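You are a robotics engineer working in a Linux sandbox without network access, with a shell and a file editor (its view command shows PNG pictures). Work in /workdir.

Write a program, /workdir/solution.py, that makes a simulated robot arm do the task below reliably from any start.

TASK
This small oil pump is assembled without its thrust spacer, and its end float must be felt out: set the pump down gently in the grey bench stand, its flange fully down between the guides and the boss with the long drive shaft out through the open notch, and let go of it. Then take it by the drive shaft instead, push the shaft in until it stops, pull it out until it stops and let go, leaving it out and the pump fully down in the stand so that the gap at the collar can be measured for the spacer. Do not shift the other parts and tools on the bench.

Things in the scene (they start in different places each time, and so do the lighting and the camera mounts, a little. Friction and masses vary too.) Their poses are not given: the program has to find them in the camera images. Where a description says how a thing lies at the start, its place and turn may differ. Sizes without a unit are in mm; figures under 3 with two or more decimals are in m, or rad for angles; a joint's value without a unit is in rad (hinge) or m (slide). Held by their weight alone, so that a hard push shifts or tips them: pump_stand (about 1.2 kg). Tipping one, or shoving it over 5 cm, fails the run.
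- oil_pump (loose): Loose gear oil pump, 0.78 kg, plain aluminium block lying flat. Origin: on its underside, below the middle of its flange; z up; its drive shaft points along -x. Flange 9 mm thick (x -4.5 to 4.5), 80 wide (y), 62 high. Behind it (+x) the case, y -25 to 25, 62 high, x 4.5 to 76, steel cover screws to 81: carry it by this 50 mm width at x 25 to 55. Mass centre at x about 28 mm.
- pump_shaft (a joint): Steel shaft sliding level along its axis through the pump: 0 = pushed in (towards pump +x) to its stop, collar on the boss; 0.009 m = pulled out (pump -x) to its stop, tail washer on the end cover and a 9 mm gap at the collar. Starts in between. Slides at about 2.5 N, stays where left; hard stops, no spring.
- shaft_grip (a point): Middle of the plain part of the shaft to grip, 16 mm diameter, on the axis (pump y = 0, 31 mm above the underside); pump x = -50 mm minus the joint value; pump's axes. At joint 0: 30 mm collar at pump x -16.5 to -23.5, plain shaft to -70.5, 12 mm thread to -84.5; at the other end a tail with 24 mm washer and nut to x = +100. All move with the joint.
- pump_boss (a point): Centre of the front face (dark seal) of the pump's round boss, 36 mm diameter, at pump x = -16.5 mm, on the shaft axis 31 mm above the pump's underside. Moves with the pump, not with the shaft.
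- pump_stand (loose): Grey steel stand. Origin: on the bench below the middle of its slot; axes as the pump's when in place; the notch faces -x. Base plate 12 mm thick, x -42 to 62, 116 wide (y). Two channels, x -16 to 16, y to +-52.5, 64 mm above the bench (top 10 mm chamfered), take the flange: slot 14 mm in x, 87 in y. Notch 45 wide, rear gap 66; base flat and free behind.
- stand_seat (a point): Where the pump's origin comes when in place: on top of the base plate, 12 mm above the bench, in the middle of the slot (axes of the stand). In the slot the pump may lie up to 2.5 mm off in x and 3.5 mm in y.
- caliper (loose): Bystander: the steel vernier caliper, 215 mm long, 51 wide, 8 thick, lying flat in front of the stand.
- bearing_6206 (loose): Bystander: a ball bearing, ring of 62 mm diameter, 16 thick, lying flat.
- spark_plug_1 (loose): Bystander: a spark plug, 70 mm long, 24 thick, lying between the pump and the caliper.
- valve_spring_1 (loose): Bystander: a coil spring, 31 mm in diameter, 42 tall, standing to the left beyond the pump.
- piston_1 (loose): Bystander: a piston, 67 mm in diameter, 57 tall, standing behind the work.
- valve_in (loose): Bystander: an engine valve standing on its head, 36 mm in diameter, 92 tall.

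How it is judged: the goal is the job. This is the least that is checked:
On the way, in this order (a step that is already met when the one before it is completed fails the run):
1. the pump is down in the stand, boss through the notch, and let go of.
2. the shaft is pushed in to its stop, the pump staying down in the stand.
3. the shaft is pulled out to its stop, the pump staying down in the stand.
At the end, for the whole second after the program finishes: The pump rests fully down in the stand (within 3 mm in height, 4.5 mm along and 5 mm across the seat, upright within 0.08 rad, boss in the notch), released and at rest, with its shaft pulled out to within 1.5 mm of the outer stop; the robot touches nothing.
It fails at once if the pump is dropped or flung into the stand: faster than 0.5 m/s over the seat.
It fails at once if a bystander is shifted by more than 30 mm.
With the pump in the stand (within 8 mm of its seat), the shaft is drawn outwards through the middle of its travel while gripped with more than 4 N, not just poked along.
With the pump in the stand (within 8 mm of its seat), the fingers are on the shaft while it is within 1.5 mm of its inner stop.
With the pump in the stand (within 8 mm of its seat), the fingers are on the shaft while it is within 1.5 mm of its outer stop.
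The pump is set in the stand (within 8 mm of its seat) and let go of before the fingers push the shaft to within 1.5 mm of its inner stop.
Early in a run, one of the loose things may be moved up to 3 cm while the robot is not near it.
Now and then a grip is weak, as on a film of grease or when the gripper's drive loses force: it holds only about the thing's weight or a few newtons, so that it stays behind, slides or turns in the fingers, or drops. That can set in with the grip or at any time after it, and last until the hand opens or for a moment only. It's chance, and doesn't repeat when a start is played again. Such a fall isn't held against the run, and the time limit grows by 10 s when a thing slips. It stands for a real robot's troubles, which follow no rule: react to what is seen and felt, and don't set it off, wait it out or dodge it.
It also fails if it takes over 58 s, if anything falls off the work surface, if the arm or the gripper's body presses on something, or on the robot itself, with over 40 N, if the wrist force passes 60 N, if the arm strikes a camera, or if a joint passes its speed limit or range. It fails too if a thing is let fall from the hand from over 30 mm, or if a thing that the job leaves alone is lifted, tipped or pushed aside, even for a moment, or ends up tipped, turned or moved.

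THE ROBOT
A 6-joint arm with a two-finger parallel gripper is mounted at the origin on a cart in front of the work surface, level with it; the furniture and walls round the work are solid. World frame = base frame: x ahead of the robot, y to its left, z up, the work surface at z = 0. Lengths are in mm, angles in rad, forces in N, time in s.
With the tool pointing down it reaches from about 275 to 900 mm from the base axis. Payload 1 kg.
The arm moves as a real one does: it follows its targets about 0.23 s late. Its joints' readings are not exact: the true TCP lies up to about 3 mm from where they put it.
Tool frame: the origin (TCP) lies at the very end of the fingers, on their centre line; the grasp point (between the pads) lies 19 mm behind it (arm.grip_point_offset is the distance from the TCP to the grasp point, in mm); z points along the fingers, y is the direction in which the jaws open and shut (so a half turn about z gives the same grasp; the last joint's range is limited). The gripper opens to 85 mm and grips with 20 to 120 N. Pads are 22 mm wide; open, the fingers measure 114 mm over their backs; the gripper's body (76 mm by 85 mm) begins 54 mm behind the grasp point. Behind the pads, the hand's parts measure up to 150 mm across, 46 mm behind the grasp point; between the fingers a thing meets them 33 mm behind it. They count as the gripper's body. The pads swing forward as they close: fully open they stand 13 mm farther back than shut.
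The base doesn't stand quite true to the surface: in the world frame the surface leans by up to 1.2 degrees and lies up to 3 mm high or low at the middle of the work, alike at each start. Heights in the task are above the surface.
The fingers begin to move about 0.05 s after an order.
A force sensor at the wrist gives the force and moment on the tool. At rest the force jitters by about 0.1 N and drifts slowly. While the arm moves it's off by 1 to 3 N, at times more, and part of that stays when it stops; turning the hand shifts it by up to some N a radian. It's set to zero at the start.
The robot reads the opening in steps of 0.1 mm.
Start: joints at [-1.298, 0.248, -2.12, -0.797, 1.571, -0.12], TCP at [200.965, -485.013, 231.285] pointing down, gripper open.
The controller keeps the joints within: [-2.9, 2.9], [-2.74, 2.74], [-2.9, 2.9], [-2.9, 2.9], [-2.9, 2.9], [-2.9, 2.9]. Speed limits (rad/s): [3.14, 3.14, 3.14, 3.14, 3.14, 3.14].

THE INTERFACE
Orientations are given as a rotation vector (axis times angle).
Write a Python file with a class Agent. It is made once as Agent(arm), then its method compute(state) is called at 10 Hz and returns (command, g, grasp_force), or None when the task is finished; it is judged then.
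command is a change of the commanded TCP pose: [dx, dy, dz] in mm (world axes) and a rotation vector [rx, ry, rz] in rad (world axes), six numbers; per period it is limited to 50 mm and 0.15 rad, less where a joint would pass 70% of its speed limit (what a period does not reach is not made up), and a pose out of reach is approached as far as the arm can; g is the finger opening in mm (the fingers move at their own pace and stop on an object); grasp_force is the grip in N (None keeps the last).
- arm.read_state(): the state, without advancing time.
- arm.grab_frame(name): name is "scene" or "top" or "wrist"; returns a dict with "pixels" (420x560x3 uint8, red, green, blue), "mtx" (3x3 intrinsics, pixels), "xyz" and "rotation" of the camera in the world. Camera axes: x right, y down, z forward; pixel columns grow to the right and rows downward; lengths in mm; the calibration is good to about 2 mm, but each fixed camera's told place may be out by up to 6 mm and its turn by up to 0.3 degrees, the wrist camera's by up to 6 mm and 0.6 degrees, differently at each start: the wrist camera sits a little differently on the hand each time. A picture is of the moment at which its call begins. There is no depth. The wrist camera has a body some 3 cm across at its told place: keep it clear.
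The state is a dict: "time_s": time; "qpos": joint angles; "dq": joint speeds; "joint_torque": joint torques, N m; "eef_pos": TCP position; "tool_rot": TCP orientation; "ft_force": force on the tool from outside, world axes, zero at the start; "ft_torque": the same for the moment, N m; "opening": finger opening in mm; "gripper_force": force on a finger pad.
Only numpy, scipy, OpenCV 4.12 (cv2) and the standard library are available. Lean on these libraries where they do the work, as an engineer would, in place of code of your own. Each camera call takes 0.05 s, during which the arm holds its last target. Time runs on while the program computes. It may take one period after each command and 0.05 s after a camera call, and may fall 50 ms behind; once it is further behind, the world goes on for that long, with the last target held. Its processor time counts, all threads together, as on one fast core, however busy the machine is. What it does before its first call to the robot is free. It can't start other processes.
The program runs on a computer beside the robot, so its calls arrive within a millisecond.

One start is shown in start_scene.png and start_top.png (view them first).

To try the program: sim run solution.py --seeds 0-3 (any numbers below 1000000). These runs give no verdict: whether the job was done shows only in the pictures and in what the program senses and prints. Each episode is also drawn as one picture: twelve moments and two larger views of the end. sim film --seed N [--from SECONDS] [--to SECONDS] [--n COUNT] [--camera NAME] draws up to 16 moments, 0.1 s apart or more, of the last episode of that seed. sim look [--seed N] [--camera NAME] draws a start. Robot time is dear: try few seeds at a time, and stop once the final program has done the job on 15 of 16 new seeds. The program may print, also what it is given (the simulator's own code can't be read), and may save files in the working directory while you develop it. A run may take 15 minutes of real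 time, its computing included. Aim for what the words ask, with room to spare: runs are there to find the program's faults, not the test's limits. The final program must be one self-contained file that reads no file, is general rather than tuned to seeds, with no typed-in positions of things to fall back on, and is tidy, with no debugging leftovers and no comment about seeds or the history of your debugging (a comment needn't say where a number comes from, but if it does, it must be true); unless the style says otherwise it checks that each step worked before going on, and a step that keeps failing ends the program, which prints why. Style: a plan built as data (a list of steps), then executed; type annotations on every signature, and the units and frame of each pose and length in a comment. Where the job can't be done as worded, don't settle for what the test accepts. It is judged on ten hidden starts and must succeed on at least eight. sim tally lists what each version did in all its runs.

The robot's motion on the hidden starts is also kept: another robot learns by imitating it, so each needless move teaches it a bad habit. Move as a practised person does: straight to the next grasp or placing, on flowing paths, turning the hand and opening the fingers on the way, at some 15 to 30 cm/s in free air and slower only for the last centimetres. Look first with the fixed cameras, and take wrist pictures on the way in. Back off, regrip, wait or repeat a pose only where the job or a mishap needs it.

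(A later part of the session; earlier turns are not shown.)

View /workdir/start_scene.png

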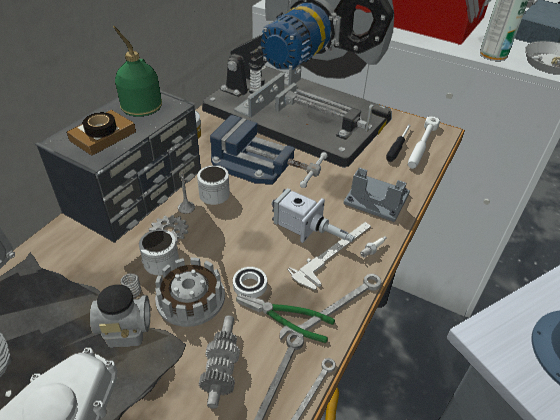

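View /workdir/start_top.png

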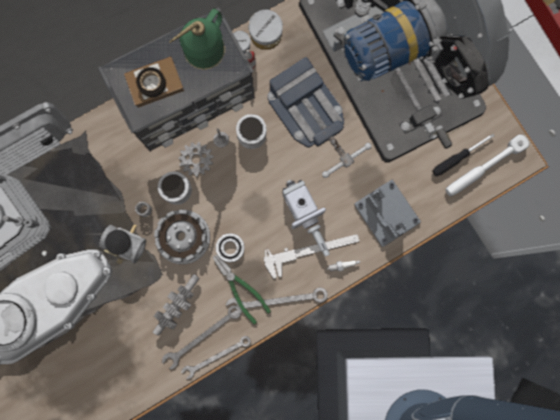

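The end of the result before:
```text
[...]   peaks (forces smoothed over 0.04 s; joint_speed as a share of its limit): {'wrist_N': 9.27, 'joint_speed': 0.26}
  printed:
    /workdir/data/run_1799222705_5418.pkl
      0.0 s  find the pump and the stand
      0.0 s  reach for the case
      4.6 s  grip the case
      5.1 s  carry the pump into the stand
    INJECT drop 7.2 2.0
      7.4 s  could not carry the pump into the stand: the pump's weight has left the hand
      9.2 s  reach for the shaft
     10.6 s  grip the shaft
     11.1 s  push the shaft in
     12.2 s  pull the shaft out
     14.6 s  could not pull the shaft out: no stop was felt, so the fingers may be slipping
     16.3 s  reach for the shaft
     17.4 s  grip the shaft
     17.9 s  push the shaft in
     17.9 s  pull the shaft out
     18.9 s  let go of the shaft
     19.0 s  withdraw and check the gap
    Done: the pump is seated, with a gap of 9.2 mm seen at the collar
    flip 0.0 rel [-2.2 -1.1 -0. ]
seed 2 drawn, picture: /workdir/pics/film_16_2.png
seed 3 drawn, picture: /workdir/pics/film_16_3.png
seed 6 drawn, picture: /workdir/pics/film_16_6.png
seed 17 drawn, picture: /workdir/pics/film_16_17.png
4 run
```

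```bash
cd /workdir; python show.py 5415 18.4 23.2 | grep 'F \['; python show.py 5415 25.8 27.3| grep 'F \[';echo; python show.py 5418 11 15.2 | grep 'F \['; python show.py 5415 0 17 | grep -v 'F \['
```

View /workdir/pics/film_16_2.png

```text
18.40 [413.9 158.6  29.6]  135 e [-0.0  0.1 -1.0] F [-0.6 -0.2  0.1] My 0.01 o 26.0 g 0 
18.50 [414.0 158.5  29.4]  135 e [-0.2  0.1 -0.8] F [-1.2 -1.4  2.7] My 0.06 o 14.8 g 26 
18.60 [414.2 158.6  29.3]  135 e [ 1.2 -0.2 -0.7] F [-1.2 -1.4  3.2] My 0.10 o 14.8 g 27 
18.70 [414.2 158.7  29.2]  135 e [ 2.7 -0.2 -0.5] F [-1.5 -2.1  4.4] My 0.19 o 14.8 g 27 
18.80 [414.5 158.8  29.1]  135 e [ 3.9 -0.6 -0.4] F [-1.7 -1.7  4.5] My 0.19 o 14.8 g 27 
18.90 [415.1 158.9  29.2]  135 e [ 4.9 -1.1 -0.4] F [-1.5 -1.7  3.7] My 0.15 o 14.8 g 27 
19.00 [415.5 158.6  29.2]  135 e [ 4.9 -1.2 -0.3] F [-3.5 -2.4  4.5] My 0.50 o 14.8 g 27 
19.10 [416.7 157.3  29.1]  135 e [ 3.7 -1.3 -0.1] F [-3.3 -2.3  5.2] My 0.47 o 14.8 g 27 
19.20 [417.6 156.4  29.1]  135 e [ 2.9 -1.3  0.0] F [-3.3 -2.2  5.6] My 0.46 o 14.8 g 27 
19.30 [418.2 155.8  29.1]  135 e [ 2.6 -1.3  0.1] F [-3.1 -1.6  5.9] My 0.46 o 14.8 g 27 
19.40 [418.6 155.4  29.1]  135 e [ 2.5 -1.4  0.3] F [-3.1 -1.4  6.0] My 0.46 o 14.8 g 27 
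19.50 [418.9 155.0  29.1]  135 e [ 2.5 -1.4  0.4] F [-3.0 -1.1  6.0] My 0.46 o 14.8 g 27 
19.60 [419.3 154.7  29.0]  135 e [ 2.5 -1.4  0.6] F [-3.3 -1.2  6.3] My 0.45 o 14.8 g 27 
19.70 [419.6 154.3  29.0]  135 e [ 2.5 -1.4  0.8] F [-3.3 -1.0  6.5] My 0.44 o 14.8 g 27 
19.80 [419.9 154.0  28.9]  135 e [ 2.6 -1.4  1.0] F [-3.6 -1.0  7.4] My 0.53 o 14.8 g 27 
19.90 [419.9 154.1  28.9]  135 e [ 3.1 -1.5  1.2] F [-4.7 -1.1  7.8] My 0.68 o 14.8 g 27 
20.00 [419.9 154.0  29.0]  135 e [ 3.6 -1.5  1.3] F [-5.3 -1.2  8.0] My 0.84 o 14.8 g 27 
20.10 [420.0 154.0  29.1]  135 e [-1.4 -1.5  1.4] F [-6.1 -1.2  8.2] My 0.99 o 14.8 g 27 
20.20 [420.5 153.4  29.2]  135 e [-3.6 -1.5  1.4] F [-4.9 -0.5  6.6] My 0.77 o 14.8 g 27 
20.30 [420.5 153.3  29.3]  135 e [-5.1 -1.5  1.5] F [-4.1 -0.4  5.2] My 0.64 o 14.8 g 27 
20.40 [420.5 153.3  29.4]  135 e [-6.5 -1.5  1.5] F [-1.3 -0.1  3.2] My 0.13 o 14.8 g 26 
20.50 [419.2 153.6  29.4]  135 e [-6.7 -0.7  1.4] F [0.6 0.5 1.3] My -0.25 o 14.8 g 26 
20.60 [416.6 154.7  29.4]  135 e [-5.5  0.4  1.3] F [0.7 0.2 0.0] My -0.23 o 14.8 g 26 
20.70 [415.1 155.6  29.5]  135 e [-5.2  0.9  1.1] F [ 2.4  0.8 -3.3] My -0.50 o 14.8 g 26 
20.80 [413.8 156.7  29.8]  135 e [-4.0  0.9  0.7] F [ 2.1 -0.0 -3.4] My -0.46 o 14.8 g 26 
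20.90 [412.7 157.8  30.0]  135 e [-3.0  0.9  0.4] F [ 2.3 -1.0 -3.4] My -0.44 o 14.8 g 26 
21.00 [411.9 158.7  30.1]  135 e [-2.3  0.8  0.1] F [ 2.1 -0.7 -3.5] My -0.43 o 14.8 g 26 
21.10 [411.6 159.4  30.4]  135 e [-2.0  0.6 -0.3] F [ 2.0 -0.5 -3.8] My -0.41 o 14.8 g 26 
21.20 [411.4 160.0  30.6]  135 e [-1.9  0.2 -0.7] F [ 1.8 -1.2 -3.8] My -0.40 o 14.8 g 26 
21.30 [411.2 160.6  30.8]  135 e [-1.9 -0.0 -1.0] F [ 1.8 -1.0 -4.1] My -0.38 o 14.8 g 26 
21.40 [411.0 161.1  31.0]  135 e [-1.9 -0.3 -1.4] F [ 2.1 -1.1 -4.3] My -0.38 o 14.8 g 26 
21.50 [410.8 161.5  31.1]  135 e [-2.0 -0.5 -1.6] F [ 2.2 -1.0 -3.7] My -0.36 o 14.8 g 26 
21.60 [410.5 162.0  30.7]  135 e [-2.0 -0.7 -1.5] F [ 2.1 -1.0 -3.4] My -0.38 o 14.8 g 26 
21.70 [410.1 162.3  30.3]  135 e [-1.9 -0.6 -1.2] F [ 2.3 -0.7 -2.8] My -0.42 o 14.8 g 26 
21.80 [409.7 162.7  30.0]  135 e [-1.9 -0.6 -1.0] F [ 2.4 -0.4 -3.0] My -0.44 o 14.8 g 26 
21.90 [409.3 163.1  29.8]  135 e [-1.8 -0.6 -0.9] F [ 2.7 -0.2 -2.7] My -0.45 o 14.8 g 26 
22.00 [408.8 163.4  29.5]  135 e [-1.8 -0.5 -0.8] F [ 2.8 -0.1 -2.6] My -0.47 o 14.8 g 26 
22.10 [408.5 163.7  29.4]  135 e [-1.8 -0.4 -0.8] F [ 2.7 -0.3 -1.4] My -0.47 o 14.8 g 26 
22.20 [408.2 163.9  29.4]  135 e [-1.9 -0.4 -0.8] F [ 2.3 -0.6  0.1] My -0.47 o 14.8 g 26 
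22.30 [407.9 164.2  29.4]  135 e [-2.0 -0.5 -0.7] F [ 2.4 -0.8  1.4] My -0.47 o 14.8 g 26 
22.40 [407.6 164.5  29.3]  135 e [-2.1 -0.5 -0.7] F [ 2.6 -1.3  2.8] My -0.47 o 14.8 g 26 
22.50 [407.5 164.7  29.3]  135 e [-2.4 -0.5 -0.6] F [ 3.3 -1.4  2.9] My -0.62 o 14.8 g 26 
22.60 [407.4 164.8  29.3]  135 e [-2.2 -0.6 -0.6] F [ 4.6 -1.2  2.9] My -0.81 o 14.8 g 26 
22.70 [406.7 165.6  29.3]  135 e [-1.2 -0.6 -0.6] F [ 3.5 -0.7  4.2] My -0.71 o 14.8 g 27 
22.80 [406.4 165.8  29.3]  135 e [-0.8 -0.6 -0.5] F [ 3.9 -0.7  4.3] My -0.78 o 14.8 g 27 
22.90 [406.2 166.0  29.2]  135 e [-0.6 -0.6 -0.5] F [ 3.8 -0.4  4.7] My -0.80 o 14.8 g 27 
23.00 [406.1 166.1  29.2]  135 e [-0.4 -0.6 -0.5] F [ 3.9 -0.3  5.0] My -0.80 o 14.8 g 27 
23.10 [403.9 167.7  28.0]  135 e [ 2.2 -0.1  5.2] F [-1.0 -0.6 -0.1] My 0.06 o 20.8 g 0 
23.20 [403.6 167.4  27.9]  135 e [ 2.2  0.4 14.3] F [0.4 0.1 0.8] My -0.05 o 31.9 g 0 
25.86 [406.7 166.5  29.9]  135 e [-0.5 -0.4 -0.8] F [-0.2 -1.9  1.9] My 0.02 o 14.8 g 27 
25.96 [406.8 166.6  29.8]  135 e [-1.0 -0.6 -0.7] F [-0.6 -1.7  2.9] My 0.10 o 14.8 g 27 
26.06 [406.8 166.7  29.7]  135 e [-1.4 -0.7 -0.5] F [-1.0 -1.7  3.6] My 0.13 o 14.8 g 27 
26.16 [406.8 166.7  29.6]  135 e [-1.9 -0.7 -0.4] F [-1.0 -1.9  3.8] My 0.14 o 14.8 g 27 
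26.26 [406.8 166.7  29.6]  135 e [-2.4 -0.8 -0.2] F [-1.0 -2.0  4.0] My 0.17 o 14.8 g 27 
26.36 [406.8 166.7  29.6]  135 e [-2.9 -0.8 -0.2] F [-1.1 -2.0  3.9] My 0.16 o 14.8 g 27 
26.46 [406.8 166.7  29.7]  135 e [-3.4 -0.8 -0.3] F [ 0.9 -1.0  2.5] My -0.17 o 14.8 g 27 
26.56 [406.5 166.8  29.8]  135 e [-3.6 -0.7 -0.4] F [ 2.6 -0.4  1.5] My -0.48 o 14.8 g 26 
26.66 [406.1 167.0  29.9]  135 e [-3.7 -0.5 -0.4] F [ 3.5 -0.2  1.6] My -0.66 o 14.8 g 26 
26.76 [405.2 167.6  29.8]  135 e [-3.1 -0.3 -0.3] F [ 3.8 -0.7  2.6] My -0.69 o 14.8 g 26 
26.86 [404.5 168.2  29.8]  135 e [ 0.0 -0.3 -0.3] F [ 3.6 -0.8  3.4] My -0.73 o 14.8 g 26 
26.96 [402.0 170.3  28.9]  135 e [ 3.2 -0.0  5.1] F [-1.2 -0.8 -0.7] My 0.07 o 20.8 g 0 
27.06 [402.1 170.2  29.1]  135 e [ 3.0  0.1 13.9] F [ 0.7 -0.0  0.6] My -0.08 o 31.9 g 0 
27.16 [401.5 169.7  29.0]  136 e [ 3.0  0.9 27.5] F [ 0.2 -0.2 -0.8] My -0.02 o 32.1 g 0 
27.26 [402.1 169.8  33.7]  136 e [ 2.5  0.5 40.8] F [-1.0 -0.4 -0.9] My 0.02 o 32.1 g 0 

11.04 [476.6 162.9  33.0]  -67 e [-0.1 -0.4 -0.9] F [-0.2 -0.6  1.3] My -0.03 o 14.8 g 27 
11.14 [476.7 162.9  32.9]  -67 e [ 1.3 -0.4 -0.8] F [-0.2 -1.4  3.0] My -0.06 o 14.8 g 27 
11.24 [476.6 163.0  32.8]  -67 e [ 2.7 -0.5 -0.6] F [-0.4 -1.7  3.8] My -0.09 o 14.8 g 28 
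11.34 [476.6 163.0  32.7]  -67 e [ 4.2 -0.5 -0.4] F [-0.7 -1.6  4.5] My -0.12 o 14.8 g 28 
11.44 [476.7 163.1  32.7]  -67 e [ 5.6 -0.6 -0.3] F [-1.0 -2.2  4.8] My -0.16 o 14.8 g 28 
11.54 [477.2 162.6  32.8]  -67 e [ 5.5 -0.9 -0.3] F [-2.0 -1.0  5.0] My -0.33 o 14.8 g 28 
11.64 [477.9 161.4  32.9]  -67 e [ 4.6 -1.1 -0.3] F [-2.6 -1.0  4.7] My -0.50 o 14.8 g 28 
11.74 [478.6 159.8  32.9]  -67 e [ 3.4 -1.1 -0.3] F [-2.7 -0.3  4.3] My -0.51 o 14.8 g 28 
11.84 [479.1 158.6  33.0]  -67 e [ 2.5 -1.0 -0.2] F [-2.3  0.5  3.5] My -0.50 o 14.8 g 28 
11.94 [479.4 157.7  32.9]  -67 e [ 2.1 -0.9 -0.1] F [-2.5  0.3  4.2] My -0.51 o 14.8 g 28 
12.04 [479.5 157.4  32.9]  -67 e [ 2.2 -0.8  0.0] F [-3.9  0.3  5.4] My -0.68 o 14.8 g 28 
12.14 [479.5 157.3  32.9]  -67 e [ 2.7 -0.8  0.2] F [-4.8  0.1  6.3] My -0.91 o 14.8 g 28 
12.24 [479.7 156.8  32.9]  -67 e [-1.4 -0.7  0.3] F [-4.2  0.1  6.3] My -0.82 o 14.8 g 28 
12.34 [479.9 156.3  32.9]  -67 e [-3.3 -0.7  0.5] F [-4.2 -0.0  6.9] My -0.84 o 14.8 g 28 
12.44 [479.9 156.3  32.9]  -67 e [-4.7 -0.7  0.6] F [-4.2  0.0  7.1] My -0.83 o 14.8 g 28 
12.54 [479.9 156.3  32.8]  -67 e [-6.1 -0.6  0.8] F [-3.1  0.2  6.5] My -0.64 o 14.8 g 28 
12.64 [479.9 156.3  32.8]  -67 e [-7.5 -0.5  0.9] F [-0.6  1.3  4.6] My -0.21 o 14.8 g 28 
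12.74 [479.4 156.6  32.6]  -67 e [-8.5 -0.2  1.2] F [1.5 0.6 3.5] My 0.27 o 14.8 g 28 
12.84 [478.3 158.2  32.6]  -67 e [-7.9  0.1  1.2] F [ 1.5 -0.8  2.6] My 0.32 o 14.8 g 28 
12.94 [477.3 160.6  33.0]  -67 e [-5.8  0.0  0.9] F [1.7 0.1 1.5] My 0.33 o 14.8 g 27 
13.04 [476.4 162.5  33.0]  -67 e [-4.2  0.2  0.7] F [ 2.9  1.1 -1.8] My 0.47 o 14.8 g 27 
13.14 [475.3 164.1  33.0]  -67 e [-2.9  0.6  0.6] F [ 2.4  1.4 -1.8] My 0.48 o 14.8 g 27 
13.24 [474.7 165.1  33.0]  -67 e [-2.2  0.8  0.5] F [ 2.8  1.1 -2.1] My 0.47 o 14.8 g 27 
13.34 [474.3 165.8  33.0]  -67 e [-1.9  0.8  0.4] F [ 3.1  1.0 -2.3] My 0.49 o 14.8 g 27 
13.44 [474.1 166.4  33.0]  -67 e [-1.7  0.9  0.3] F [ 2.7  0.3 -1.7] My 0.49 o 14.8 g 27 
13.54 [473.9 166.9  33.0]  -67 e [-1.6  0.9  0.2] F [ 2.7 -0.1 -1.2] My 0.49 o 14.8 g 27 
13.64 [473.7 167.5  33.0]  -67 e [-1.6  0.9  0.1] F [ 3.0 -0.4 -0.8] My 0.49 o 14.8 g 27 
13.74 [473.5 167.9  33.0]  -67 e [-1.6  0.8  0.0] F [ 3.0 -0.6 -1.5] My 0.49 o 14.8 g 27 
13.84 [473.3 168.5  33.0]  -67 e [-1.5  0.7 -0.1] F [ 2.9 -0.6 -2.4] My 0.49 o 14.8 g 27 
13.94 [473.3 169.0  33.1]  -67 e [-1.5  0.5 -0.4] F [ 2.8 -0.9 -3.1] My 0.48 o 14.8 g 27 
14.04 [473.3 169.5  33.3]  -67 e [-1.6  0.4 -0.6] F [ 3.0 -1.0 -3.2] My 0.47 o 14.8 g 27 
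14.14 [473.3 170.0  33.4]  -67 e [-1.6  0.1 -0.9] F [ 2.8 -1.0 -3.3] My 0.47 o 14.8 g 27 
14.24 [473.3 170.6  33.5]  -67 e [-1.6 -0.1 -1.2] F [ 2.7 -1.1 -3.0] My 0.44 o 14.8 g 27 
14.34 [473.2 170.9  33.3]  -67 e [-1.7 -0.2 -1.1] F [ 2.7 -0.6 -2.7] My 0.51 o 14.8 g 27 
14.44 [473.1 171.4  33.0]  -67 e [-1.8 -0.3 -0.9] F [ 2.4 -0.8 -2.0] My 0.50 o 14.8 g 27 
14.54 [473.1 171.7  33.0]  -67 e [-1.9 -0.5 -1.0] F [ 2.9 -1.3 -0.5] My 0.55 o 14.8 g 27 
14.64 [473.1 172.2  33.0]  -67 e [-1.5 -0.7 -1.0] F [ 3.1 -1.3  0.7] My 0.59 o 14.8 g 27 
14.74 [473.0 172.7  33.0]  -67 e [-1.1 -0.8 -0.9] F [ 3.4 -1.5  2.0] My 0.64 o 14.8 g 27 
14.84 [473.0 173.1  33.0]  -67 e [-0.7 -0.9 -0.9] F [ 3.4 -1.4  2.9] My 0.65 o 14.8 g 27 
14.94 [473.0 173.2  32.9]  -67 e [-0.6 -1.0 -0.9] F [ 3.5 -1.5  3.8] My 0.69 o 14.8 g 28 
15.04 [473.0 173.2  32.9]  -67 e [-0.6 -1.0 -0.8] F [ 3.8 -1.8  4.4] My 0.74 o 14.8 g 28 
15.14 [471.8 175.5  32.2]  -67 e [ 2.0 -0.9  4.3] F [-0.9  0.9  0.5] My -0.08 o 20.7 g 0 
       [] 0 pump [463.3 245.3  -1.5  -0.0   0.0 120.2] stand [439.8  95.2  -0.8   0.0  -0.0 -42.3] tr 5.0 dl 0 rel [-83.5 126.9 -12.8  -0.0   0.0 162.4]
       [('stand', 0, 0), ('pump', 0, 0)] 0 pump [463.3 245.3  -1.5  -0.0   0.0 120.2] stand [439.8  95.2  -0.8   0.0  -0.0 -42.3] tr 5.0 dl 0 rel [-83.5 126.9 -12.8  -0.0   0.0 162.4]
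       [('stand', 0, 0), ('pump', 0, 0)] 0 pump [463.3 245.3  -1.5  -0.0   0.0 120.2] stand [439.8  95.2  -0.8   0.0  -0.0 -42.3] tr 5.0 dl 0 rel [-83.5 126.9 -12.8  -0.0   0.0 162.4]
       [('stand', 0, 0), ('pump', 0, 0)] 0 pump [463.3 245.3  -1.5  -0.0   0.0 120.2] stand [439.8  95.2  -0.8   0.0  -0.0 -42.3] tr 5.0 dl 0 rel [-83.5 126.9 -12.8  -0.0   0.0 162.4]
       [('stand', 0, 0), ('pump', 0, 0)] 0 pump [463.3 245.3  -1.5  -0.0   0.0 120.2] stand [439.8  95.2  -0.8   0.0  -0.0 -42.3] tr 5.0 dl 0 rel [-83.5 126.9 -12.8  -0.0   0.0 162.4]
       [('stand', 3, 24), ('pump', 0, 0)] 0 pump [463.3 245.3  -1.5  -0.0   0.0 120.2] stand [439.8  95.2  -0.8   0.0  -0.0 -42.3] tr 5.0 dl 0 rel [-83.5 126.9 -12.8  -0.0   0.0 162.4]
       [('stand', 7, 50), ('pump', 1, 3)] 0 pump [463.3 245.3  -1.5  -0.0   0.0 120.2] stand [439.8  95.2  -0.8   0.0  -0.0 -42.3] tr 5.0 dl 0 rel [-83.5 126.9 -12.8  -0.0   0.0 162.4]
       [('stand', 87, 93), ('pump', 40, 44), ('pads', 14, 16)] 0 pump [462.6 246.4  -1.1  -0.0  -0.0 120.0] stand [448.0 123.0  -1.7   0.0  -0.0 -42.6] tr 4.8 dl 2 rel [-72.8 100.6 -11.4   0.0  -0.0 162.6]
       [('stand', 112, 129), ('pump', 112, 116), ('pads', 14, 15)] 0 pump [461.0 246.3  -0.7  -0.1  -0.1 119.9] stand [448.0 122.9  -2.5   0.0  -0.0 -42.5] tr 5.6 dl 2 rel [-73.8  99.8 -10.2  -0.1  -0.1 162.4]
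       [('stand', 146, 163), ('pump', 180, 186), ('pads', 51, 67)] 0 pump [462.2 244.1  -2.3  -0.1  -0.1 120.1] stand [449.3 120.2  -2.8  -0.0   0.0 -42.2] tr 5.2 dl 0 rel [-73.7 100.5 -11.4  -0.1  -0.1 162.3]
       [('stand', 94, 95), ('pump', 222, 228)] 0 pump [461.9 243.1  -2.0  -0.1  -0.1 120.2] stand [448.8 119.3  -2.2  -0.1   0.1 -42.2] tr 5.2 dl 4 rel [-73.5 100.5 -11.8  -0.2  -0.1 162.3]
       [('stand', 92, 92), ('pump', 275, 284)] 0 pump [462.1 243.0  -2.1  -0.1  -0.2 120.2] stand [449.1 119.2  -2.0  -0.1   0.1 -42.2] tr 5.2 dl 4 rel [-73.4 100.5 -12.1  -0.2  -0.1 162.4]
       [('stand', 96, 96), ('pump', 314, 325)] 0 pump [462.3 243.1  -2.1  -0.1  -0.2 120.3] stand [449.3 119.3  -1.9  -0.0   0.1 -42.2] tr 5.3 dl 4 rel [-73.5 100.4 -12.2  -0.2  -0.2 162.5]
       [('stand', 76, 90)] 0 pump [  31.3    0.0   22.1 -180.0    0.2 -180.0] stand [449.4 119.3  -1.8  -0.0   0.1 -42.2] tr 5.3 dl 4 rel [-73.3 101.1 -12.3  -0.2  -0.2 162.6]
       [('stand', 90, 90), ('pump', 270, 270)] 0 pump [  31.2   -0.1   22.5 -179.9    0.3  180.0] stand [449.4 119.3  -1.8  -0.0   0.1 -42.2] tr 5.3 dl 4 rel [-73.4 101.2 -12.8  -0.1  -0.2 162.6]
       [('stand', 88, 89), ('pump', 266, 270)] 0 pump [  31.3   -0.1   22.5 -179.9    0.2  179.9] stand [449.5 119.3  -1.8  -0.0   0.1 -42.2] tr 5.3 dl 4 rel [-73.9 100.0   4.8   0.3  -0.2 162.7]
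       [('stand', 95, 96), ('pump', 267, 267)] 0 pump [  31.2   -0.1   22.6 -179.9    0.3  179.9] stand [449.4 119.2  -1.6  -0.0   0.1 -42.2] tr 5.3 dl 4 rel [-72.3 101.3  56.4   0.0  -0.2 165.5]
       [('stand', 112, 112), ('pump', 259, 261)] 0 pump [  31.2   -0.1   22.6 -179.9    0.3  179.9] stand [449.4 119.2  -1.6  -0.0   0.1 -42.2] tr 5.3 dl 4 rel [-62.3  99.9  68.2   0.2  -0.3 179.6]
       [('stand', 106, 127)] 0 pump [443.1 220.2  -2.9   0.0   0.0 136.4] stand [450.8 118.8  -1.6   0.1  -0.1 -43.8] tr 5.6 dl 5 rel [ -75.8   67.8  -13.3    0.1   -0.1 -179.8]
       [('stand', 124, 134), ('pump', 161, 167)] 0 pump [443.0 220.2  -3.1   0.0  -0.0 136.4] stand [451.1 118.8  -1.8   0.2  -0.1 -44.2] tr 5.7 dl 5 rel [ -76.5   67.1  -13.4    0.2   -0.1 -179.4]
       [('stand', 140, 146), ('pump', 168, 173)] 0 pump [443.1 220.3  -3.0   0.0  -0.0 136.3] stand [451.1 118.6  -1.8   0.2  -0.1 -44.4] tr 5.7 dl 5 rel [ -76.9   67.0  -13.3    0.2   -0.1 -179.3]
       [('stand', 152, 158), ('pump', 177, 182)] 0 pump [442.9 220.2  -3.1  -0.0  -0.0 136.4] stand [450.9 118.5  -1.8   0.2  -0.1 -44.5] tr 5.7 dl 5 rel [ -77.0   67.0  -13.4    0.2   -0.1 -179.1]
       [('stand', 121, 121), ('pump', 229, 234)] 0 pump [443.1 220.4  -2.9  -0.0   0.0 136.5] stand [450.9 118.7  -1.7   0.2  -0.1 -44.6] tr 5.6 dl 4 rel [ -76.9   66.9  -13.4    0.2   -0.0 -178.9]
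       [('stand', 119, 119), ('pump', 279, 293)] 0 pump [443.2 220.4  -2.8  -0.0  -0.0 136.6] stand [451.0 118.9  -1.7   0.2  -0.0 -44.7] tr 5.6 dl 4 rel [ -77.0   66.7  -13.3    0.2   -0.1 -178.7]
       [('stand', 128, 128), ('pump', 291, 295)] 0 pump [443.2 220.5  -2.9  -0.1  -0.1 136.6] stand [451.0 118.8  -1.8   0.3  -0.0 -44.8] tr 5.6 dl 4 rel [ -77.1   66.6  -13.4    0.2   -0.1 -178.6]
       [('stand', 58, 71)] 0 pump [  30.1    0.0   22.4 -180.0    0.3 -180.0] stand [451.0 118.8  -1.8   0.3   0.0 -44.8] tr 5.6 dl 4 rel [ -77.1   67.6  -13.4    0.1   -0.1 -178.7]
       [('stand', 124, 126), ('pump', 271, 272)] 0 pump [  29.9   -0.2   22.4 -179.9    0.5  179.8] stand [451.0 118.8  -1.9   0.3   0.0 -44.8] tr 5.6 dl 4 rel [ -77.3   67.9  -13.4    0.2   -0.3 -178.4]
       [('stand', 123, 123), ('pump', 270, 272)] 0 pump [  29.9   -0.2   22.5 -179.9    0.4  179.8] stand [451.0 118.8  -2.0   0.3   0.0 -44.8] tr 5.6 dl 4 rel [ -78.7   66.0    3.7    0.6   -0.6 -178.4]
       [('stand', 125, 125), ('pump', 264, 267)] 0 pump [  30.0   -0.2   22.5 -179.9    0.4  179.8] stand [450.9 118.8  -2.0   0.3   0.0 -44.8] tr 5.6 dl 4 rel [ -78.4   68.2   55.6    0.4   -0.4 -175.4]
       [('stand', 167, 167), ('pump', 267, 271)] 0 pump [  29.9   -0.3   22.5 -179.9    0.4  179.8] stand [451.0 118.8  -1.8   0.3  -0.0 -44.9] tr 5.6 dl 4 rel [ -69.8   69.3   67.9    0.5   -0.7 -161.2]
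       [('stand', 190, 198), ('pump', 263, 266)] 0 pump [  29.9   -0.3   22.5 -180.0    0.5  179.8] stand [451.0 118.8  -1.9   0.3   0.0 -44.9] tr 5.6 dl 4 rel [ -58.9   70.3   67.6    0.5   -1.1 -138.7]
       [('stand', 141, 149), ('pump', 232, 234)] 0 pump [  29.8   -0.3   22.5 -180.0    0.5  179.7] stand [451.0 118.9  -2.0   0.3   0.1 -44.9] tr 5.6 dl 4 rel [ -50.3   67.9   66.9    0.1   -1.5 -113.6]
       [('stand', 79, 83), ('pump', 216, 218)] 0 pump [  29.8   -0.3   22.5 -180.0    0.6  179.7] stand [451.0 119.0  -2.1   0.3   0.1 -44.9] tr 5.6 dl 4 rel [-43.5  61.2  67.2  -0.3  -1.5 -88.3]
       [('stand', 62, 71), ('pump', 212, 214)] 0 pump [  30.0   -0.3   22.4 -180.0    0.4  179.7] stand [451.0 119.1  -2.1   0.3   0.1 -44.8] tr 5.6 dl 4 rel [-36.7  48.7  67.5  -0.6  -1.1 -63.0]
       [('stand', 67, 68), ('pump', 208, 209)] 0 pump [ 30.1  -0.3  22.3 180.0   0.3 179.7] stand [451.0 119.2  -2.2   0.4   0.1 -44.9] tr 5.6 dl 4 rel [-28.1  30.3  67.9  -0.9  -0.7 -37.7]
       [('stand', 96, 103), ('pump', 188, 191)] 0 pump [ 30.3  -0.3  22.2 180.0   0.2 179.7] stand [450.8 119.0  -2.1   0.3   0.2 -44.9] tr 5.6 dl 4 rel [-14.0  11.1  69.7  -0.6  -0.3 -13.3]
       [('stand', 108, 115), ('pump', 176, 179)] 0 pump [ 30.3  -0.3  22.2 180.0   0.2 179.7] stand [450.9 118.9  -2.1   0.3   0.2 -44.9] tr 5.6 dl 4 rel [-5.4  0.1 69.0 -0.6 -0.2 -1.3]
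       [('stand', 178, 194), ('pump', 162, 166)] 0 pump [453.2 119.3   9.4   1.0  -0.3 -44.8] stand [450.8 118.4  -2.3   0.4   0.4 -44.8] tr 5.6 dl 4 rel [ 1.0  2.4 -0.3  0.6 -0.7  0.0]
       [('stand', 178, 183), ('pump', 182, 187)] 0 pump [453.3 119.5   9.5   1.1  -0.2 -44.8] stand [450.8 118.5  -2.4   0.4   0.4 -44.8] tr 5.5 dl 4 rel [ 0.9  2.5 -0.2  0.7 -0.6  0.0]
```

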